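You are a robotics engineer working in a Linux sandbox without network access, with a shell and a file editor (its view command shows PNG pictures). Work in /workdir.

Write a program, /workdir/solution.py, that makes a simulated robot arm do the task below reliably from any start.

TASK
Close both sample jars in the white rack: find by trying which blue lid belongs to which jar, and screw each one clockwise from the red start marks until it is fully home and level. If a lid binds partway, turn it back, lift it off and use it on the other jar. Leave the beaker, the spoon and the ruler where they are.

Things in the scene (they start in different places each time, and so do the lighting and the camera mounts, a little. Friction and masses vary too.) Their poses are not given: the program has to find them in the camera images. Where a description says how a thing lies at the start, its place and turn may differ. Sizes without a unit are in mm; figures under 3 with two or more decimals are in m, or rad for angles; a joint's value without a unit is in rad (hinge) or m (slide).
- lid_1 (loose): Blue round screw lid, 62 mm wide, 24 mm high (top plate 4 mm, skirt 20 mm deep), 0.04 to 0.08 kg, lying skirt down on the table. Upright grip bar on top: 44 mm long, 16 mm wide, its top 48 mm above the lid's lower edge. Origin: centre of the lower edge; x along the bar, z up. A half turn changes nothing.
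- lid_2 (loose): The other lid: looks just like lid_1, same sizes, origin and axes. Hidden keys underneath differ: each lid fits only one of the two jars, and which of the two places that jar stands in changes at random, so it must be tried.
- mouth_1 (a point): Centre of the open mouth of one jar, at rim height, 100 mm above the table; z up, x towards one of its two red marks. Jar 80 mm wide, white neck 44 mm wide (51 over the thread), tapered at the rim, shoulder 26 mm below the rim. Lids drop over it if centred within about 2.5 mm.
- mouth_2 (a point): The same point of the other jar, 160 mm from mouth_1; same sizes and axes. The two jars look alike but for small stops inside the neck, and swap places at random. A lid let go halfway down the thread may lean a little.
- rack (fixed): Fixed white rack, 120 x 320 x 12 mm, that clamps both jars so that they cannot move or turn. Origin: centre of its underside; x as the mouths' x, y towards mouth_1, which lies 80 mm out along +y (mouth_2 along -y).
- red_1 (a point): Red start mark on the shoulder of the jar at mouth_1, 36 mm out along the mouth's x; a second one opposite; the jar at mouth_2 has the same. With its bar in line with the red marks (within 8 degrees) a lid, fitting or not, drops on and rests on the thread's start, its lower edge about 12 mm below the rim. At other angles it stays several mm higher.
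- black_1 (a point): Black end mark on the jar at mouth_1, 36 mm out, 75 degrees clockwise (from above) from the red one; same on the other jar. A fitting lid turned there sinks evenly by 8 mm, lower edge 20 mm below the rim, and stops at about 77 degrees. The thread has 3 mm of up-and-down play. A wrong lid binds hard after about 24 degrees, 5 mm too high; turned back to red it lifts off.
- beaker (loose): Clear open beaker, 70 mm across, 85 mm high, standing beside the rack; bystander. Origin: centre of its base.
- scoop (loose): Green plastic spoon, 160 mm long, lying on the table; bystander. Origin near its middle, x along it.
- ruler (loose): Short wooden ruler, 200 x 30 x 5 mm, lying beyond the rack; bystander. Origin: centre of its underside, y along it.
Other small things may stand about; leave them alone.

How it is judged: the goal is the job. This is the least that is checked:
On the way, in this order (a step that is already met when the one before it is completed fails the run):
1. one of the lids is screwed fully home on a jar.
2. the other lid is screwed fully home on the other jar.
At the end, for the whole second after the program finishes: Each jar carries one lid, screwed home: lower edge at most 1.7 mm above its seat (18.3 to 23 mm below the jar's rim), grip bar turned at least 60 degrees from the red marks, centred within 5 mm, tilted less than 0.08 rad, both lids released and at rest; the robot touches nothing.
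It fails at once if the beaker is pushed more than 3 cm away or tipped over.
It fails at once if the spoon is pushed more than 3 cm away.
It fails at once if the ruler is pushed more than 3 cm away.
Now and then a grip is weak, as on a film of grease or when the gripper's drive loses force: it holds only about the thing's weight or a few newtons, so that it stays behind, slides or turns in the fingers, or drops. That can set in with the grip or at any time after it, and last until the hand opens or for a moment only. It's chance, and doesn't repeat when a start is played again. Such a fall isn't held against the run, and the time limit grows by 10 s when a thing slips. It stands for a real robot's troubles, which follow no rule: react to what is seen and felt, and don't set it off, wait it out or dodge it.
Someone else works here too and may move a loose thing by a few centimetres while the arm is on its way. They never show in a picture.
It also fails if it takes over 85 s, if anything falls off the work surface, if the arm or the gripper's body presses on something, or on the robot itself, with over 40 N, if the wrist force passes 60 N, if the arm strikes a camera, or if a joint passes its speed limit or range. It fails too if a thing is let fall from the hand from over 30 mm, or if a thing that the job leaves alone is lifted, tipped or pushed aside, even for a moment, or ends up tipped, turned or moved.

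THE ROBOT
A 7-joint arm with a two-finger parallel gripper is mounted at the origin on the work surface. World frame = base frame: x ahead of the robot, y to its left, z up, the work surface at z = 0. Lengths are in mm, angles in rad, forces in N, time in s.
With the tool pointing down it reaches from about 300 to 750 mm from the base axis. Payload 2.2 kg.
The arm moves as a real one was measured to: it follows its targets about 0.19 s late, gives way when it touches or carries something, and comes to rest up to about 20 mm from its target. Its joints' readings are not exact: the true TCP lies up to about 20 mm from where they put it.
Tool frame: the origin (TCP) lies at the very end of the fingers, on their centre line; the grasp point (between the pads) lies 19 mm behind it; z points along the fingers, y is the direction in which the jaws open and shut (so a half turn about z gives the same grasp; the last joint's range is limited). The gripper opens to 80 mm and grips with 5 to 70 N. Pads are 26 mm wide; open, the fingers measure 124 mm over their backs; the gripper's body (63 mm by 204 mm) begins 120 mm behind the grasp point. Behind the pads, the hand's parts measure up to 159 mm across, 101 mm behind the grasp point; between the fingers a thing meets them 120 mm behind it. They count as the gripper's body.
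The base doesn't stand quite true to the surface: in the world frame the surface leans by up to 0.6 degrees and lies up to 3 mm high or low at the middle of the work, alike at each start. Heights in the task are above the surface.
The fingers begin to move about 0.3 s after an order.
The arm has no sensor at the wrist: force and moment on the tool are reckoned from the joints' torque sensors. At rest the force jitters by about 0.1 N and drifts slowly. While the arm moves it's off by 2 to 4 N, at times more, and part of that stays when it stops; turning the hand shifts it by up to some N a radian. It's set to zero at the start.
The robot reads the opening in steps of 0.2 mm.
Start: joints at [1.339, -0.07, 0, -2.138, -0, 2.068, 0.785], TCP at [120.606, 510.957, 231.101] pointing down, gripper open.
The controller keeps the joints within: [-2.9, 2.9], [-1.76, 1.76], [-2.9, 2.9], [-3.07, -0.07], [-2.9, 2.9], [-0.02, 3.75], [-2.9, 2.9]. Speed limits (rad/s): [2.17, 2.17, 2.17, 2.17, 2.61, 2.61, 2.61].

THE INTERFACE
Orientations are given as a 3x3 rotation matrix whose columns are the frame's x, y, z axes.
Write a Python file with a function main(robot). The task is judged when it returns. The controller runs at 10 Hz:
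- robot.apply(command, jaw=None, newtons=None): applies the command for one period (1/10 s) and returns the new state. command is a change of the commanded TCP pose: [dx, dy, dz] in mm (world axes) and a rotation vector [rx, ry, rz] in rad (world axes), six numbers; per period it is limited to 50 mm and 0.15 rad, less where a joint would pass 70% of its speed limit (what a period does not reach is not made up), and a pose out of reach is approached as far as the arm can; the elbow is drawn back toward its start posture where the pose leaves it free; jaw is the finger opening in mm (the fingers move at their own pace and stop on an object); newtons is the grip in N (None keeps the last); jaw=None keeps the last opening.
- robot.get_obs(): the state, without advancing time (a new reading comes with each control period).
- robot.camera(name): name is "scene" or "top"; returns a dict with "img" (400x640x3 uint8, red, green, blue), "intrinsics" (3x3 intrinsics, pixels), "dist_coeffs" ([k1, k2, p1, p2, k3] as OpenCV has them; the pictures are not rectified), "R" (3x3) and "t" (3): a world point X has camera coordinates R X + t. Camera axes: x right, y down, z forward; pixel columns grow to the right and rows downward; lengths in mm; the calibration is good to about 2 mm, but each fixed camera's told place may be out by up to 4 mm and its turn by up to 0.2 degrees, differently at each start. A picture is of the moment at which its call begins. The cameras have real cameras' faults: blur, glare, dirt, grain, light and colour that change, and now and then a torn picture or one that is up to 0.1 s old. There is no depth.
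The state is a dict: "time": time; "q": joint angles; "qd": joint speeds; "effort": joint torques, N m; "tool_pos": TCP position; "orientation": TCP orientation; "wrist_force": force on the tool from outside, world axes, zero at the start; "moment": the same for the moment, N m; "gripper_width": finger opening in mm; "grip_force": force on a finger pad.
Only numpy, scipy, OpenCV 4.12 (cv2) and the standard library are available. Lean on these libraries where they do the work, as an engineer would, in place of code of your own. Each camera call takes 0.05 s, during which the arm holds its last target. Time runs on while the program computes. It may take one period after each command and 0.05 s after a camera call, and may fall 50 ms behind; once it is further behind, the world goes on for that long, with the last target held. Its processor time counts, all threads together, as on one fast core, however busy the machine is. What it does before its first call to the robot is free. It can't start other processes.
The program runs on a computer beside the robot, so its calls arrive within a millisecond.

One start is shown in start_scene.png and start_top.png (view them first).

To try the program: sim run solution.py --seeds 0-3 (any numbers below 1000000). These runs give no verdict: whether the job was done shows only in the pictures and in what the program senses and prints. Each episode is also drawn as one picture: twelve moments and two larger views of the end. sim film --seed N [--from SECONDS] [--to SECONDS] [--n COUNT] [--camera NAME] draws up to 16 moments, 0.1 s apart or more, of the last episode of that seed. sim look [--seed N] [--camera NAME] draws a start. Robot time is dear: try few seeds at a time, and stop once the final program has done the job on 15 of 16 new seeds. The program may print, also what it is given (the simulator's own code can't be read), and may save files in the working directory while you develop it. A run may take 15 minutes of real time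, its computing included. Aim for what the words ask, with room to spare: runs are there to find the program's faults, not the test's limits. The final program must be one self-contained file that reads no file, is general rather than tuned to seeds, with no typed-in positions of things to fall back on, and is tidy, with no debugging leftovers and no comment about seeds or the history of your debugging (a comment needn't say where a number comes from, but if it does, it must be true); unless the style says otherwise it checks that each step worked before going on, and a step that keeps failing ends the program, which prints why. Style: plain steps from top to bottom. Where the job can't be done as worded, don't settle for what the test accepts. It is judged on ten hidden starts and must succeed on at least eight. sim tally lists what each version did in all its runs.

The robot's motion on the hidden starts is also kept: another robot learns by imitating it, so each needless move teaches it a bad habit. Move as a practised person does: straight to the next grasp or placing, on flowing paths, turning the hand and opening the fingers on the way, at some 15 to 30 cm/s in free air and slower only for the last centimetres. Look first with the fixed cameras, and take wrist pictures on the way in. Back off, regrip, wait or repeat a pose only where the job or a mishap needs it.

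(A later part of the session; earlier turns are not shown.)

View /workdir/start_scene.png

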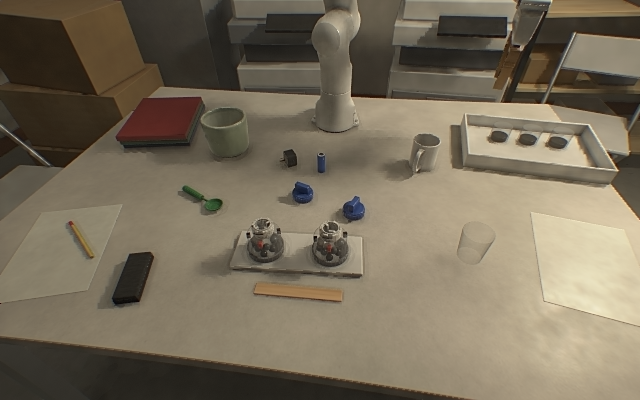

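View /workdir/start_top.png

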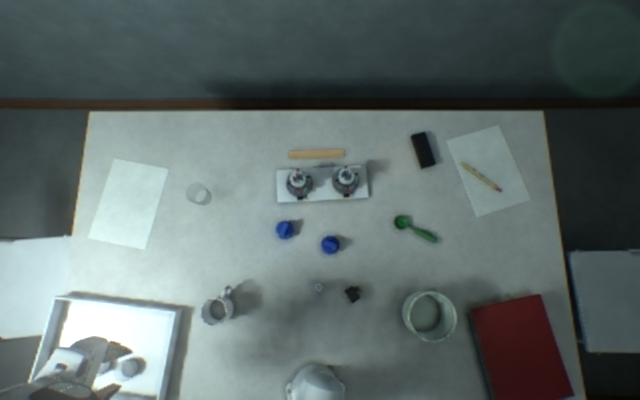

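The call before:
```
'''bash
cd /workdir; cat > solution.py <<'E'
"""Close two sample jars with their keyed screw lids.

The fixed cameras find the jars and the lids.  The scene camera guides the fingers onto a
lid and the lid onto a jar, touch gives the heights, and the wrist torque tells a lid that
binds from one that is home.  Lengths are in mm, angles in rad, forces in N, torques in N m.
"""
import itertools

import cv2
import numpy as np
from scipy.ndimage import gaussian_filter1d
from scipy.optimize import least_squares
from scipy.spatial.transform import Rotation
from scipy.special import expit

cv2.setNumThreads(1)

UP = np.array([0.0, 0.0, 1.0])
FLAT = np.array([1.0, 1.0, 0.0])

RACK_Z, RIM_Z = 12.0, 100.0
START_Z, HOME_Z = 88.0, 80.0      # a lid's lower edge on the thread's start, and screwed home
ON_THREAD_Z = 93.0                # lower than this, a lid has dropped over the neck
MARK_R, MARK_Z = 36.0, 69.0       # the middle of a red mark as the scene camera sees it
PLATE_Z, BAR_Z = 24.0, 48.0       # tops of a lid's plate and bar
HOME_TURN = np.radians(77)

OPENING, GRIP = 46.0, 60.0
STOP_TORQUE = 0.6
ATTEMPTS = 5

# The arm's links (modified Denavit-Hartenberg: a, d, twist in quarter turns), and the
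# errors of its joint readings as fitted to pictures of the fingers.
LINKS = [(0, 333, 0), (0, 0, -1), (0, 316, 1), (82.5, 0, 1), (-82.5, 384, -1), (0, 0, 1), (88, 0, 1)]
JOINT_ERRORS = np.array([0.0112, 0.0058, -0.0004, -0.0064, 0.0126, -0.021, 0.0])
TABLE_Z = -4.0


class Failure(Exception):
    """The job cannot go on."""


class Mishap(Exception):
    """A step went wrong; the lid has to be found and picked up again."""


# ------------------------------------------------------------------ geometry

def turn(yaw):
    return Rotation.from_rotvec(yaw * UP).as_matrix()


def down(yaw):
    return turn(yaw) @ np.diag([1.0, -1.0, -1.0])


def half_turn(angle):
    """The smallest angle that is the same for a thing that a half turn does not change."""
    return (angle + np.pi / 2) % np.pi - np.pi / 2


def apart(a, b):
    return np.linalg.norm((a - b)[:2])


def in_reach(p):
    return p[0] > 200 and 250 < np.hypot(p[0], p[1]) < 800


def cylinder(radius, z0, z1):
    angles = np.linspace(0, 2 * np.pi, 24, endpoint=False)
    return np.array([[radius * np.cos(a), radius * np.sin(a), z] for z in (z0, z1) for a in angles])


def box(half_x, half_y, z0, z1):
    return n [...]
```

```text
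seed 0: ran (33.35 s)
  peaks (forces smoothed over 0.04 s; joint_speed as a share of its limit): {'wrist_N': 6.46, 'joint_speed': 0.39}
  printed:
    jars [array([534.1, 110.8, 100. ]), array([495.7, -44.5, 100. ])] -0.24227352481529518 [(array([ 468.4, -214.9,    0. ]), np.float64(1.25), np.float64(0.94)), (array([396.3, 197. ,   0. ]), np.float64(-0.2), np.float64(0.93))]
          2.50 [-4.7 -0.2 72. ] F -0.9 b 0.1
       lid [-0.1 -0. ] 0.92
       fingers [-2.8  4.8] 0.89 err [0. 0. 0.]
          2.65 [-5.8 -0.8 55.3] F 0.1 b 4.4
          2.75 [-5.2 -0.2 49.2] F 0.9 b 1.5
          2.85 [-3.9  0.1 44.7] F 0.9 b -0.6
       lid [-0.5  0.2] 0.92
       fingers [-1.6  3.3] 0.87 err [-1.6 -1.   0.3]
          3.00 [-4.3 -1.1 38.7] F 0.1 b 0.0
          3.10 [-3.9 -1.4 35.2] F 0.2 b -0.8
          3.20 [-3.2 -0.9 32.3] F 0.7 b -1.2
       lid [-1.8  0. ] 0.92
       fingers [-0.4  0.4] 0.86 err [-4.3 -1.8  0.8]
          3.35 [-1.  -0.5 26.4] F 0.8 b 0.0
          3.45 [-1.  -0.2 22.4] F 1.0 b -0.7
          3.55 [-1.   0.3 18.6] F 0.1 b -0.9
          3.65 [-1.   0.5 15.1] F -0.7 b -0.8
          3.75 [-0.8  0.4 12.1] F -1.1 b -0.5
          3.85 [-0.5  0.2  9.5] F 0.9 b -0.4
          3.95 [-0.2 -0.1  7.1] F 0.5 b -0.6
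          4.05 [ 0.  -0.2  4.8] F 0.1 b -0.7
          4.15 [ 0.1 -0.2  2.6] F 0.6 b -0.8
          4.25 [ 0.2 -0.   0.6] F 7.6 b -1.1
          4.35 [1.  0.5 0.8] F 3.1 b -3.6
    4.35 TOUCH [394.8 197.7  24.8] high 0.8 raw -0.1 [-4.6 -2.   0.9]
       lid [-0.1  2.4] 0.91
       fingers [-1.4  2.8] 0.85 err [-5.4 -1.9  0.1]
    5.2 grip 13.617 60 [-1.5 -1.9 24.3]
          6.80 [-10.4   1.9  32. ] F -0.5 b 1.8
       held [ 1.3 -0.9] 0.93 err [-8.2 -2.6  0.1] at [523.7 112.7 132. ]
          6.95 [-5.5 -0.6 20.7] F 0.4 b 5.0
          7.05 [-4.7 -0.8 16.5] F -0.6 b 2.8
          7.15 [-4.2 -0.6 14.5] F 0.6 b 0.8
       held [ 1.2 -2. ] 0.93 err [-8.1 -2.6  0.1] at [529.9 110.2 114.5]
          7.30 [-2.6 -0.  13.7] F -0.3 b -0.4
          7.40 [-2.6 -0.4 13.4] F 0.0 b -1.2
          7.50 [-2.5 -0.8 12.8] F -0.0 b -1.5
       held [ 0.7 -0.7] 0.93 err [-7.  -2.   0.1] at [531.6 110.  112.8]
          7.65 [-0.9 -0.8 11.1] F -0.2 b -1.0
          7.75 [-0.2 -0.8  9.6] F -0.5 b -1.5
          7.85 [ 0.8 -0.7  7.7] F 0.4 b -2.0
       held [ 0.3 -0.5] 0.93 err [-6.5 -1.7  0.1] at [534.9 110.1 107.7]
          8.00 [ 2.2 -0.4  4.4] F 0.4 b -1.2
          8.10 [ 2.8 -0.3  2.7] F 0.3 b -1.8
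          8.20 [ 3.2 -0.2  1.5] F 0.4 b -2.3
          8.30 [ 3.2 -0.2  0.7] F 0.7 b -2.4
          8.40 [ 3.  -0.2 -0.1] F 0.8 b -2.0
          8.50 [ 2.7 -0.2 -1. ] F 0.6 b -1.4
          8.60 [ 2.8 -0.2 -1.4] F 2.5 b -1.4
          8.70 [ 3.  -0.1 -1.5] F 4.6 b -2.0
    8.7 SEAT [ 3.  -0.1 -1.5] [-6.3 -1.6  0.1]
       held [-0.4 -0.2] 0.93 err [-6.3 -1.6  0.1] at [537.1 110.7  98.5]
          slide [ 3.5 -0.2 -1.6] 5.0
          slide [ 3.5 -0.2 -1.6] 5.7
          slide [ 3.5 -0.2 -1.6] 5.1
          slide [ 3.4 -0.1 -1.6] 5.2
          slide [ 3.4 -0.1 -1.6] 5.5
          slide [ 3.4 -0.1 -1.6] 5.3
          slide [ 3.3 -0.1 -1.6] 5.0
          slide [ 3.3 -0.1 -1.6] 4.8
          slide [ 3.2 -0.1 -1.6] 4.9
          slide [ 3.1 -0.  -1.6] 4.5
          slide [ 2.9  0.1 -1.6] 5.1
          slide [ 2.5  0.3 -1.6] 5.4
          slide [ 1.8  0.5 -1.9] 5.0
          slide [ 1.1  0.7 -2.1] 5.4
          slide [ 0.6  0.8 -2.2] 4.2
          slide [ 0.4  0.8 -2.4] 3.6
          slide [-2.9  0.4 -5. ] -1.4
          10.55 [-1.3 -0.1 -7. ] F 1.2 b -1.6
          10.65 [-1.2 -0.3 -7.7] F 2.0 b -1.5
          10.75 [-1.  -0.4 -8.7] F 0.5 b -1.9
          10.85 [-1.  -0.8 -9.9] F 0.7 b -2.8
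          10.95 [ -1.1  -1.  -11. ] F -0.7 b -3.9
          11.05 [ -1.1  -1.2 -12. ] F 0.9 b -5.1
          11.15 [ -1.   -1.2 -12.3] F 1.9 b -7.0
          11.25 [ -1.   -1.1 -12.4] F 3.4 b -9.1
    11.25 SEAT2 [ -4.   -0.8 -12.4] [-6.2 -1.8  0.1]
          0.1 lag -0.000 M 0.01 w 13.6 g 60 F 4.9 [ 0.  -0.  -0.1]
          0.6 lag -0.010 M 0.03 w 13.6 g 60 F 2.9 [ 0.1 -0.2 -0. ]
          3.1 lag -0.015 M 0.00 w 13.6 g 60 F 2.0 [ 0.1 -0.6 -0. ]
          6.5 lag -0.021 M -0.03 w 13.6 g 60 F 2.5 [ 0.  -0.7 -0.1]
          10.4 lag -0.024 M -0.08 w 13.6 g 60 F 0.7 [-0.1 -0.8 -0.2]
          14.3 lag -0.026 M -0.07 w 13.6 g 60 F -1.2 [-0.4 -0.4 -0.4]
          18.2 lag -0.027 M -0.09 w 13.6 g 60 F -1.1 [-0.3  0.4 -0.4]
          22.2 lag -0.028 M -0.07 w 13.6 g 60 F -1.3 [ 0.1  1.1 -0.4]
          26.1 lag -0.029 M -0.02 w 13.6 g 60 F -0.6 [ 0.6  1.8 -0.5]
          29.6 lag -0.039 M 0.68 w 13.8 g 61 F 0.8 [ 0.8  1.8 -0.5]
    12.25 STOP 29.6 [530.9 111.9  87.1]
          14.25 [-2.8  8.1 34. ] F 0.4 b -0.0
       held [-1.4 -0.1] 0.86 err [-6.2 -1.8  0.1] at [492.9 -36.4 134. ]
          14.40 [-6.4  6.6 27. ] F 0.0 b 1.0
          14.50 [-7.1  6.7 24.2] F 0.4 b -1.0
          14.60 [-6.7  6.6 22.4] F -0.4 b -2.6
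       held [-1.5 -0.3] 0.9 err [-6.1 -1.9  0.1] at [489.  -37.9 122.4]
          14.75 [-4.9  4.8 19.8] F -0.6 b -2.5
          14.85 [-3.9  3.6 17.7] F 0.1 b -2.4
          14.95 [-2.9  2.6 15.2] F -0.1 b -2.0
       held [-0.6 -0.1] 0.94 err [-5.8 -2.4  0.1] at [492.8 -41.9 115.2]
          15.10 [-1.8  1.5 11.4] F 0.8 b -0.5
          15.20 [-1.3  1.1  9.5] F 1.0 b -0.8
          15.30 [-0.8  1.1  8.2] F 0.4 b -1.1
       held [-0.6  0.3] 0.94 err [-5.8 -2.6  0.1] at [494.9 -43.4 108.2]
          15.45 [-0.3  0.7  6.5] F -0.2 b -0.9
          15.55 [-0.2  0.6  5.1] F -0.5 b -1.3
          15.65 [-0.1  0.5  3.3] F -0.5 b -1.7
          15.75 [-0.2  0.3  1.2] F 0.1 b -1.7
          15.85 [-0.3  0.2 -1.1] F 0.3 b -1.6
          15.95 [-0.3  0.  -3.4] F 0.1 b -1.5
          16.05 [-0.3 -0.1 -5.7] F 0.2 b -1.5
          16.15 [-0.3 -0.1 -7.9] F -0.1 b -1.5
          16.25 [ -0.7  -0.  -10. ] F 1.1 b -1.5
          16.35 [ -0.7  -0.  -12.2] F 1.2 b -1.5
          16.45 [ -0.7  -0.  -12.8] F 4.1 b -3.2
    16.45 SEAT [ -0.7  -0.  -12.8] [-5.8 -2.9  0.2]
          -0.1 lag -0.003 M 0.02 w 13.6 g 60 F 4.3 [-0.  -0.  -0.1]
          0.4 lag -0.013 M 0.09 w 13.6 g 60 F 3.4 [-0.  -0.1 -0.1]
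          2.9 lag -0.017 M 0.01 w 13.6 g 60 F 0.8 [-0.1 -0.1 -0.1]
          6.3 lag -0.022 M -0.04 w 13.6 g 60 F 3.2 [-0.1  0.1 -0.1]
          10.1 lag -0.026 M -0.10 w 13.6 g 60 F -0.4 [-0.2 -0.1 -0.3]
          14.1 lag -0.027 M -0.07 w 13.6 g 60 F 2.1 [-0.5 -0.7 -1. ]
          18.0 lag -0.027 M -0.09 w 13.6 g 60 F 0.7 [-0.7 -1.  -1.5]
          22.0 lag -0.028 M -0.14 w 13.6 g 60 F 0.7 [-1.  -1.2 -2.1]
          26.1 lag -0.028 M -0.19 w 13.6 g 60 F 1.4 [-1.2 -1.2 -2.5]
          30.1 lag -0.028 M -0.19 w 13.6 g 60 F 0.9 [-1.5 -1.3 -2.9]
          34.1 lag -0.028 M -0.19 w 13.6 g 60 F 0.7 [-1.8 -1.4 -3.3]
          38.1 lag -0.028 M -0.21 w 13.6 g 60 F 0.8 [-2.  -1.5 -3.7]
          42.1 lag -0.028 M -0.13 w 13.6 g 60 F 2.5 [-2.2 -1.5 -4. ]
          46.1 lag -0.028 M -0.16 w 13.6 g 60 F 1.7 [-2.5 -1.5 -4.4]
          50.1 lag -0.028 M -0.24 w 13.6 g 60 F 3.4 [-2.6 -1.5 -4.7]
          54.1 lag -0.028 M -0.20 w 13.6 g 60 F 3.3 [-2.5 -1.5 -5.2]
          58.1 lag -0.028 M -0.23 w 13.6 g 60 F 2.2 [-2.2 -1.5 -5.6]
          62.1 lag -0.028 M -0.25 w 13.6 g 60 F 2.6 [-1.9 -1.5 -6.1]
          66.1 lag -0.028 M -0.28 w 13.6 g 60 F 2.3 [-1.4 -1.5 -6.6]
          70.1 lag -0.029 M -0.24 w 13.6 g 60 F 4.5 [-1.  -1.4 -7.1]
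          73.3 lag -0.034 M -0.23 w 13.6 g 60 F 3.7 [-0.4 -1.  -7.1]
          76.0 lag -0.037 M -0.17 w 13.6 g 60 F 3.3 [-0.1 -0.9 -7.1]
          78.1 lag -0.042 M 0.26 w 13.8 g 61 F 2.5 [-0.2 -0.9 -7.1]
          79.7 lag -0.054 M 0.65 w 13.9 g 61 F 3.0 [-0.2 -0.8 -7.1]
    18.85 STOP 79.7 [494.8 -45.4  80.1]
          20.95 [-2.5  4.4 72.1] F -0.7 b 0.6
       lid [0.6 0.1] 0.94
       fingers [1.3 0.7] 0.91 err [-5.8 -2.9  0.2]
          21.10 [-1.7  4.7 54.4] F -0.5 b 4.9
          21.20 [-0.8  3.8 49.1] F 1.3 b 1.1
          21.30 [ 0.1  2.2 45.7] F -0.0 b -1.5
       lid [-1.  -0.6] 0.94
       fingers [1.4 0.2] 0.89 err [-5.9 -2.9  0.2]
          21.45 [ 1.   1.  39.7] F -0.5 b -1.1
          21.55 [ 0.6  0.3 35.1] F 0.0 b -1.9
          21.65 [ 0.1  0.  29.8] F 0.1 b -1.9
          21.75 [-0.3  0.2 24.2] F 0.3 b -1.4
          21.85 [-0.4  0.5 19.1] F 0.8 b -0.8
          21.95 [-0.4  0.5 14.9] F -0.0 b -0.5
          22.05 [-0.2  0.4 11.7] F 0.8 b -0.3
          22.15 [0.  0.1 9.1] F 0.0 b -0.5
          22.25 [ 0.2 -0.1  6.9] F -0.2 b -0.8
          22.35 [ 0.2 -0.2  4.8] F 0.5 b -1.0
          22.45 [ 0.2 -0.2  2.7] F 0.8 b -1.1
          22.55 [ 0.1 -0.1  0.5] F -0.2 b -1.2
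          22.65 [ 0.3 -0.1 -0.9] F 5.8 b -1.9
          22.75 [ 1.  -0.4 -0.8] F 3.3 b -4.3
    22.75 TOUCH [ 468.9 -215.8   23.2] high -0.8 raw -0.9 [-6.  -2.7  0.1]
       lid [ 0.5 -0.5] 0.9
       fingers [ 1.6 -1.1] 0.85 err [-5.6 -2.6  0.6]
    23.6 grip 13.770000000000001 61 [ 1.9  1.8 24. ]
          25.90 [-13.1  -8.1  37.2] F -0.7 b 0.4
       held [0.4 3.2] 0.92 err [-5.4 -1.5  0.6] at [521.  102.7 137.2]
          26.05 [-10.2  -7.7  23.6] F 0.7 b 4.0
          26.15 [-7.6 -7.2 19.1] F -0.7 b 1.7
          26.25 [-4.7 -5.6 16.8] F 0.1 b -0.1
       held [0.6 1.7] 0.93 err [-5.5 -1.5  0.6] at [529.4 105.2 116.8]
          26.40 [-2.2 -2.3 14.9] F 0.2 b -0.6
          26.50 [-1.4 -1.  13.8] F 0.9 b -1.1
          26.60 [-0.8 -0.5 12.5] F -0.1 b -1.2
       held [0.  1.6] 0.94 err [-5.9 -1.4  0.6] at [533.3 110.3 112.5]
          26.75 [-0.8 -0.6 10. ] F -0.1 b -0.5
          26.85 [-0.2 -0.7  8.2] F 0.3 b -1.1
          26.95 [ 0.4 -0.7  6.1] F -0.0 b -1.5
       held [0.5 1.9] 0.92 err [-6.7 -1.4  0.7] at [534.5 110.1 106.1]
          27.10 [ 0.3 -0.1  2.8] F -0.4 b -0.7
          27.20 [0.7 0.1 1.1] F 0.3 b -1.2
          27.30 [ 1.2  0.2 -0.5] F -0.7 b -1.8
          27.40 [ 1.6  0.2 -2.3] F 0.2 b -2.2
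          27.50 [ 1.9  0.2 -3.9] F 0.9 b -2.3
          27.60 [ 1.6  0.2 -5.1] F 1.2 b -2.6
          27.70 [ 1.3  0.4 -6.2] F 0.9 b -3.1
          27.80 [ 1.   0.6 -7.8] F 1.0 b -3.6
          27.90 [  0.8   0.7 -10.1] F 0.7 b -3.5
          28.00 [  0.8   0.7 -11.6] F 5.3 b -4.2
          28.10 [  0.8   0.6 -11.6] F 6.3 b -6.4
    28.1 SEAT [  0.8   0.6 -11.6] [-7.4 -1.2  0.7]
          -0.2 lag -0.004 M 0.01 w 13.8 g 61 F 5.5 [ 0. -0. -0.]
          0.4 lag -0.013 M 0.05 w 13.8 g 61 F 5.2 [-0.  -0.  -0.1]
          2.8 lag -0.018 M -0.05 w 13.8 g 60 F 2.9 [-0.   0.2 -0.1]
          6.2 lag -0.023 M -0.06 w 13.8 g 60 F 2.3 [-0.1  0.  -0.1]
          10.0 lag -0.026 M -0.08 w 13.8 g 60 F 0.2 [-0.2 -0.3 -0.2]
          14.0 lag -0.027 M -0.10 w 13.8 g 60 F 1.1 [-0.4 -1.  -0.8]
          18.0 lag -0.027 M -0.09 w 13.8 g 60 F 0.8 [-0.6 -1.7 -1.4]
          22.0 lag -0.027 M -0.18 w 13.8 g 60 F 1.8 [-0.9 -2.2 -1.9]
          26.0 lag -0.027 M -0.18 w 13.8 g 60 F 1.8 [-1.  -2.6 -2.3]
          30.0 lag -0.027 M -0.24 w 13.8 g 60 F 1.5 [-1.2 -2.4 -2.7]
          34.0 lag -0.028 M -0.19 w 13.8 g 60 F 1.3 [-1.  -2.3 -3.2]
          38.0 lag -0.028 M -0.24 w 13.8 g 60 F 1.0 [-0.5 -2.  -3.6]
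          42.0 lag -0.029 M -0.23 w 13.8 g 60 F 0.9 [ 0.2 -2.  -4. ]
          45.9 lag -0.030 M -0.24 w 13.8 g 61 F 2.8 [ 0.4 -2.  -4.5]
          49.9 lag -0.031 M -0.24 w 13.8 g 61 F 1.8 [ 0.4 -2.  -4.9]
          53.8 lag -0.032 M -0.27 w 13.8 g 60 F 1.3 [ 0.2 -2.3 -5.3]
          57.8 lag -0.032 M -0.22 w 13.8 g 60 F 2.8 [ 0.2 -2.7 -5.8]
          61.8 lag -0.033 M -0.25 w 13.8 g 60 F 1.6 [ 0.2 -3.1 -6.3]
          65.7 lag -0.034 M -0.24 w 13.8 g 61 F 2.6 [ 0.1 -3.3 -6.5]
          69.6 lag -0.036 M -0.24 w 13.8 g 61 F 3.8 [-0.3 -3.4 -6.5]
          72.8 lag -0.042 M -0.17 w 13.8 g 61 F 3.1 [-1.3 -3.3 -6.4]
          75.4 lag -0.046 M -0.19 w 13.8 g 61 F 3.6 [-2.4 -3.1 -6.3]
          77.7 lag -0.048 M 0.15 w 13.8 g 61 F 3.1 [-3.1 -2.9 -6.3]
          79.4 lag -0.058 M 0.57 w 13.9 g 62 F 3.6 [-3.1 -3.  -6.3]
    30.5 STOP 79.4 [531.7 108.5  82.1]
    FINAL [ 0.3 -1.2  0. ] 77.17371629812298 0.9343976505867053
    FINAL [-1.  1.  0.] 79.75513031740338 0.8913064920219825
    data/r_218059_10009.pkl
seed 1: ran (31.85 s)
  peaks (forces smoothed over 0.04 s; joint_speed as a share of its limit): {'wrist_N': 8.91, 'joint_speed': 0.67}
  printed:
    jars [array([663.8,  84.6, 100. ]), array([700. , -71.2, 100. ])] 0.2279705208352849 [(array([ 539.1, -164.7,    0. ]), np.float64(0.81), np.float64(0.95)), (array([508.4, 184.5,   0. ]), np.float64(1.93), np.float64(0.94))]
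          2.80 [-5.2  1.6 68.3] F -0.9 b 2.2
       lid [0.1 0. ] 0.93
       fingers [-0.5 -3.3] 0.96 err [0. 0. 0.]
          2.95 [-4.3  3.1 51.1] F 0.2 b 6.0
          3.05 [-3.6  3.9 45.9] F 0.6 b 2.4
          3.15 [-2.3  3.7 42.6] F 0.1 b -0.3
       lid [-2.1  0.7] 0.92
       fingers [ 0.1 -3.1] 0.95 err [ 1.  -0.3 -0.2]
          3.30 [ 4.8  0.5 37.2] F 0.3 b -0.6
          3.40 [ 5.6 -0.4 33.7] F 1.0 b -1.8
          3.50 [ 5.5  0.3 30.2] F -1.0 b -2.0
       lid [-1.   0.7] 0.93
       fingers [-0.  -1.5] 0.95 err [ 3.7 -0.6 -0.7]
          3.65 [ 6.7  1.4 27.1] F -0.7 b -1.0
          3.75 [ 6.1  2.2 26.1] F -1.2 b -0.9
          3.85 [ 4.9  2.6 24.5] F -0.7 b -0.2
          3.95 [ 3.8  2.3 22.8] F 0.8 b 0.4
          4.05 [ 2.7  1.7 20.8] F 0.0 b 0.4
          4.15 [ 1.3  1.  18.4] F -0.1 b -0.2
          4.25 [-0.1  0.6 16. ] F -0.2 b -0.8
          4.35 [-1.1  0.4 13.6] F -0.3 b -0.9
          4.45 [-1.4  0.5 11.4] F -0.5 b -0.9
          4.55 [-1.3  0.6  9. ] F -0.3 b -1.0
          4.65 [-1.1  0.7  6.4] F 0.8 b -1.0
          4.75 [-1.   0.6  3.8] F 0.7 b -0.8
          4.85 [-1.   0.6  1.3] F 1.6 b -0.6
          4.95 [-0.8  0.6 -0.6] F 7.6 b -0.9
          5.05 [-0.6  0.7 -0.7] F 8.0 b -3.1
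    5.05 TOUCH [504.8 186.6  23.3] high -0.7 raw 0.2 [ 4.5 -0.8 -0.8]
       lid [0.6 0.5] 0.94
       fingers [-0.6  3.4] 0.96 err [ 5.1 -0.8 -0.2]
    5.9 grip 13.770000000000001 61 [-2.7  0.3 24.2]
          8.00 [-7.2  0.1 31.4] F -0.1 b 1.5
       held [ 1.2 -0.2] 0.94 err [ 1.8 -0.8 -0.2] at [656.6  84.7 131.4]
          8.15 [ 0.4 -4.4 21.3] F 0.1 b 4.4
          8.25 [ 1.6 -4.4 16.7] F -0.6 b 2.9
          8.35 [ 1.2 -2.4 14.1] F -0.3 b 1.3
       held [ 0.8 -0.3] 0.93 err [ 1.8 -0.7 -0.2] at [665.   82.2 114.1]
          8.50 [ 0.4  1.2 12.8] F 0.3 b 0.1
          8.60 [ 0.2  1.8 12.4] F 0.0 b -0.8
          8.70 [ 0.   1.5 11.7] F 0.1 b -1.3
       held [ 0.5 -0.4] 0.93 err [ 1.9 -0.5 -0.2] at [663.8  86.1 111.7]
          8.85 [-0.3  0.   9.5] F 0.6 b -1.2
          8.95 [-0.8 -0.7  7.6] F -0.5 b -1.9
          9.05 [-1.5 -0.7  5.6] F -0.4 b -2.3
       held [-0.1 -0.2] 0.93 err [ 2.2 -0.2 -0.2] at [662.3  83.9 105.6]
          9.20 [-2.6  0.1  2.5] F 0.5 b -1.6
          9.30 [-3.2  0.5  1.3] F -0.2 b -2.1
          9.40 [-3.3  0.9  0.8] F -0.4 b -2.5
          9.50 [-2.9  1.1  0.7] F -0.0 b -2.8
          9.60 [-2.3  1.1  0.6] F 0.3 b -3.0
          9.70 [-1.7  1.1  0.4] F 0.6 b -3.2
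          9.80 [-1.1  1.2  0.2] F 0.6 b -3.2
          9.90 [-0.6  1.4 -0.1] F -0.2 b -3.2
          10.00 [-0.1  1.7 -0.4] F -0.9 b -3.2
          10.10 [ 0.3  2.  -0.7] F -0.4 b -3.2
          10.20 [ 0.7  2.2 -0.9] F -0.1 b -3.3
          10.30 [ 1.1  2.3 -1.1] F -0.6 b -3.5
          10.40 [ 1.6  2.1 -1.5] F 1.4 b -3.9
          10.50 [ 1.8  2.1 -1.6] F 3.0 b -5.4
    10.5 SEAT [ 1.8  2.1 -1.6] [ 2.2 -0.2 -0.2]
       held [-0.5 -0. ] 0.93 err [ 2.2 -0.2 -0.2] at [665.6  86.7  98.4]
          slide [ 2.   1.8 -1.7] 4.0
          slide [ 1.9  1.8 -1.8] 4.5
          slide [ 1.9  1.8 -1.8] 5.2
          slide [ 1.9  1.8 -1.8] 4.9
          slide [ 2.   1.8 -1.8] 4.8
          slide [ 2.   1.8 -1.8] 4.3
          slide [ 2.   1.7 -1.8] 4.4
          slide [ 2.2  1.6 -1.8] 4.1
          slide [ 2.3  1.5 -1.8] 4.4
          slide [ 2.5  1.3 -1.8] 4.4
          slide [ 2.8  0.9 -1.8] 4.1
          slide [ 2.8  0.7 -1.8] 3.5
          slide [ 2.8  0.7 -1.8] 3.7
          slide [ 2.8  0.7 -1.8] 3.4
          slide [ 2.8  0.8 -1.8] 3.6
          slide [ 2.7  0.8 -1.7] 3.5
          slide [ 2.7  0.8 -1.7] 3.6
          slide [ 2.7  0.8 -1.7] 3.8
          slide [ 2.6  0.9 -1.7] 4.1
          slide [ 2.6  0.9 -1.7] 4.4
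          slide [ 2.5  0.9 -1.6] 4.7
          slide [ 2.3  0.6 -1.6] 4.5
          slide [ 1.6  0.1 -1.7] 3.9
          slide [ 0.5 -0.7 -2.1] 0.6
          slide [-3.2 -2.7 -5.7] -0.4
          13.15 [-0.4 -0.7 -7.6] F -0.2 b -1.0
          13.25 [-0.2 -0.7 -8.5] F 0.8 b -0.7
          13.35 [-0.2 -0.7 -9.8] F 0.9 b -1.0
          13.45 [ -0.2  -0.7 -11. ] F 1.0 b -1.7
          13.55 [ -0.1  -0.6 -12.2] F 2.1 b -2.8
          13.65 [ -0.1  -0.6 -12.4] F 2.8 b -4.8
    13.65 SEAT2 [ -3.3  -3.3 -12.4] [ 2.3 -0.5 -0.1]
          -0.2 lag -0.005 M 0.07 w 13.8 g 61 F 4.0 [ 0.  -0.  -0.1]
          1.2 lag 0.003 M 0.12 w 13.8 g 61 F 2.0 [ 0.  -0.1 -0.1]
          4.2 lag 0.007 M -0.01 w 13.8 g 61 F 0.6 [ 0.   0.  -0.1]
          7.8 lag 0.005 M -0.04 w 13.8 g 61 F 1.9 [-0.1  0.1 -0.1]
          11.6 lag 0.002 M -0.08 w 13.8 g 61 F 0.6 [-0.4  0.1 -0.4]
          15.6 lag 0.001 M -0.13 w 13.8 g 61 F 0.9 [-0.8 -0.2 -0.8]
          19.5 lag 0.000 M -0.15 w 13.8 g 61 F -0.4 [-1.  -0.1 -1. ]
          23.5 lag -0.001 M -0.13 w 13.8 g 61 F -1.4 [-1.1 -0.1 -0.9]
          27.4 lag -0.001 M -0.12 w 13.8 g 61 F -0.8 [-1.1 -0.3 -0.9]
          31.4 lag -0.002 M -0.15 w 13.8 g 61 F 0.1 [-1.2 -0.3 -1.2]
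          35.4 lag -0.003 M -0.22 w 13.8 g 61 F -0.6 [-1.6 -0.2 -1.7]
          39.3 lag -0.004 M -0.17 w 13.8 g 61 F -0.2 [-1.8 -0.1 -2.3]
          43.3 lag -0.004 M -0.27 w 13.8 g 61 F -0.2 [-1.9  0.  -2.8]
          47.3 lag -0.005 M -0.34 w 13.8 g 61 F -0.7 [-2.  -0.1 -3.2]
          51.2 lag -0.006 M -0.39 w 13.8 g 61 F -0.1 [-2.1 -0.1 -3.7]
          55.2 lag -0.007 M -0.31 w 13.8 g 61 F -1.5 [-2.2 -0.  -4.1]
          59.2 lag -0.008 M -0.37 w 13.8 g 61 F 0.2 [-2.5  0.1 -4.9]
          63.1 lag -0.008 M -0.40 w 13.8 g 61 F 0.7 [-2.6  0.  -5.6]
          67.1 lag -0.009 M -0.46 w 13.8 g 61 F -0.6 [-2.6 -0.  -5.8]
          71.0 lag -0.010 M -0.38 w 13.8 g 61 F -1.4 [-2.3 -0.2 -6.1]
          74.2 lag -0.017 M -0.31 w 13.8 g 61 F 0.5 [-1.1 -0.6 -5.9]
          76.6 lag -0.023 M -0.34 w 13.8 g 61 F -0.7 [-0.5 -0.  -6. ]
          78.6 lag -0.031 M 0.19 w 13.8 g 61 F 0.7 [-0.1  0.2 -6.1]
          80.2 lag -0.043 M 0.45 w 13.8 g 62 F 1.3 [-0.2  0.2 -6.1]
    16.05 STOP 80.2 [660.3  81.5  81.5]
          18.95 [-7.4  6.8 73.5] F -1.2 b -0.6
       lid [-0.1 -0. ] 0.95
       fingers [ 1.2 -3.8] 0.94 err [ 2.3 -0.5 -0.1]
          19.10 [-5.4  8.7 56.7] F -0.1 b 3.5
          19.20 [-4.7  8.4 50.9] F 1.1 b 0.8
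          19.30 [-4.3  6.7 47.6] F -0.5 b -1.0
       lid [-1.1 -0.4] 0.94
       fingers [ 1.2 -3.7] 0.93 err [ 2.3 -0.4 -0.2]
          19.45 [-2.8  4.2 44.4] F 0.5 b -1.2
          19.55 [-2.8  2.8 42.8] F 0.5 b -1.8
          19.65 [-2.2  1.8 40.2] F 1.2 b -2.2
       lid [0.7 0.1] 0.94
       fingers [ 1.  -3.5] 0.93 err [ 2.8  0.  -0.3]
          19.80 [-1.5  2.1 31.9] F -0.0 b 0.1
          19.90 [-1.3  2.3 26.1] F 0.1 b -0.3
          20.00 [-1.3  2.2 20.8] F -0.4 b -0.4
          20.10 [-1.3  1.9 16.6] F -0.8 b -0.3
          20.20 [-1.2  1.5 13.4] F 0.8 b -0.3
          20.30 [-0.9  1.2 11. ] F -0.9 b -0.4
          20.40 [-0.6  0.8  8.9] F -0.6 b -0.8
          20.50 [-0.3  0.5  6.9] F 0.0 b -1.2
          20.60 [-0.2  0.2  4.7] F 1.1 b -1.3
          20.70 [-0.1 -0.   2.5] F 1.9 b -1.3
          20.80 [-0.2 -0.1  0.2] F 1.1 b -1.3
          20.90 [ 0.1 -0.2 -1.1] F 4.8 b -2.2
          21.00 [ 0.6 -0.4 -0.9] F 3.1 b -4.6
    21.0 TOUCH [ 539.2 -165.4   23.1] high -0.9 raw -0.5 [ 3.4  0.5 -0.4]
       lid [-0.5 -1.6] 0.94
       fingers [ 1.  -2.6] 0.94 err [3.8 0.6 0.2]
    21.85 grip 13.617 60 [ 4.6  1.5 24.9]
          23.45 [-11.6  -1.4  27.9] F -0.3 b 4.3
       held [-0.7  0.7] 0.95 err [5.2 1.7 0.1] at [688.4 -72.6 127.9]
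          23.60 [-2.7 -1.6 16. ] F -1.0 b 7.3
          23.70 [-0.2 -1.9 12.4] F -0.8 b 4.4
          23.80 [ 1.1 -2.  11.5] F -0.3 b 1.7
       held [-0.8  0.7] 0.95 err [5.2 1.7 0.1] at [701.1 -73.2 111.5]
          23.95 [ 1.4 -2.4 12. ] F 0.0 b -0.2
          24.05 [ 1.4 -2.4 12. ] F -0.3 b -1.3
          24.15 [ 1.3 -2.4 11.8] F 0.2 b -2.4
       held [-0.5  0.4] 0.95 err [4.9 1.2 0.1] at [701.3 -73.7 111.8]
          24.30 [ 0.9 -2.8 11. ] F 0.5 b -2.9
          24.40 [ 0.7 -2.8 10.4] F -0.1 b -3.2
          24.50 [ 0.5 -2.8  9.8] F 0.0 b -3.5
       held [-0.1  0.1] 0.95 err [4.7 0.9 0.1] at [700.4 -74.  109.8]
          24.65 [ 0.3 -2.8  9.3] F 0.1 b -3.5
          24.75 [ 0.2 -2.8  9.2] F 0.3 b -3.8
          24.85 [ 0.2 -2.8  9.1] F 0.5 b -4.1
       held [-0.   0.1] 0.95 err [4.7 0.8 0.1] at [700.2 -74.  109.1]
          25.00 [ 0.1 -2.8  8.9] F 0.3 b -4.2
          25.10 [ 0.1 -2.8  8.8] F 0.2 b -4.4
          25.20 [ 0.1 -2.5  8.7] F 0.9 b -4.6
       held [-0.   0.1] 0.95 err [4.6 0.7 0.1] at [700.  -73.7 108.7]
          25.35 [ 0.  -1.8  8.5] F 0.4 b -4.7
          25.45 [ 0.  -1.4  8.3] F 0.5 b -4.8
          25.55 [-0.1 -1.2  7.8] F -0.3 b -5.2
       held [-0.1  0.1] 0.95 err [4.6 0.7 0.1] at [699.9 -72.4 107.8]
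          25.70 [-1.1 -1.   5.7] F 0.1 b -4.6
          25.80 [-2.  -0.9  4. ] F 0.4 b -4.9
          25.90 [-2.6 -0.8  2.5] F -0.1 b -5.2
          26.00 [-3.  -0.6  1.4] F 0.5 b -5.5
          26.10 [-2.8 -0.5  0. ] F -0.4 b -5.8
          26.20 [-2.3 -0.5 -2. ] F -0.3 b -5.9
          26.30 [-1.7 -0.6 -4.3] F 0.1 b -5.8
          26.40 [-1.2 -0.6 -6.8] F -0.4 b -5.5
          26.50 [-1.3 -0.6 -9.2] F -0.8 b -5.3
          26.60 [ -1.4  -0.6 -11.3] F 3.9 b -5.4
          26.70 [ -1.4  -0.6 -11.3] F 3.4 b -7.6
    26.7 SEAT [ -1.4  -0.6 -11.3] [4.6 0.7 0.1]
          -0.0 lag -0.002 M 0.03 w 13.6 g 60 F 3.5 [ 0.   0.  -0.1]
          1.6 lag 0.008 M 0.06 w 13.6 g 60 F 2.4 [-0.   0.1 -0.1]
          4.6 lag 0.012 M 0.10 w 13.6 g 60 F -0.1 [-0.1  0.2 -0.1]
          8.2 lag 0.010 M -0.06 w 13.6 g 60 F -0.5 [-0.4 -0.4 -0.2]
          12.1 lag 0.008 M -0.02 w 13.6 g 60 F -1.2 [-0.6 -0.6 -0.4]
          16.1 lag 0.007 M -0.06 w 13.6 g 60 F -1.5 [-0.6 -0.6 -0.3]
          20.1 lag 0.007 M -0.00 w 13.6 g 60 F -1.3 [-0.6 -0.2 -0.3]
          24.0 lag 0.006 M -0.14 w 13.6 g 60 F -1.4 [-0.6  0.1 -0.5]
          28.0 lag 0.006 M -0.14 w 13.6 g 60 F -0.1 [-0.7  0.2 -0.9]
          32.1 lag 0.006 M -0.11 w 13.6 g 60 F -0.0 [-0.8  0.2 -1.5]
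          36.1 lag 0.006 M -0.14 w 13.6 g 60 F -0.0 [-1.  -0.  -2.1]
          40.1 lag 0.006 M -0.16 w 13.6 g 60 F -1.5 [-1.1 -0.2 -2.7]
          44.1 lag 0.006 M -0.23 w 13.6 g 60 F 0.3 [-1.2 -0.3 -3.3]
          48.1 lag 0.006 M -0.22 w 13.6 g 60 F -0.4 [-1.3 -0.4 -3.9]
          52.1 lag 0.006 M -0.22 w 13.6 g 60 F -1.2 [-1.3 -0.5 -4.5]
          56.1 lag 0.006 M -0.29 w 13.6 g 60 F -1.0 [-1.4 -0.2 -5.2]
          60.1 lag 0.006 M -0.34 w 13.6 g 60 F -0.6 [-1.4 -0.1 -6. ]
          64.1 lag 0.006 M -0.42 w 13.6 g 60 F 0.0 [-1.4 -0.2 -6.5]
          68.1 lag 0.006 M -0.35 w 13.6 g 60 F -0.3 [-1.1 -0.2 -6.6]
          72.1 lag 0.006 M -0.45 w 13.6 g 60 F -0.7 [-0.8  0.2 -6.7]
          75.4 lag 0.001 M -0.44 w 13.6 g 60 F 1.0 [-0.6  0.7 -6.7]
          77.7 lag -0.007 M 0.08 w 13.6 g 60 F 0.1 [-0.5  0.7 -6.7]
          79.4 lag -0.021 M 0.49 w 13.8 g 61 F 1.2 [-0.5  0.7 -6.7]
    29.0 STOP 79.4 [698.1 -71.2  82. ]
    FINAL [-0.8 -1.2  0. ] 79.07113331703972 0.9461857475323902
    FINAL [-1.9 -0.3  0. ] 76.9572029133677 0.9408609489009703
    data/r_218060_6073.pkl
seed 0 drawn, picture: /workdir/pics/film_25_0.png
seed 1 drawn, picture: /workdir/pics/film_25_1.png
2 run
```

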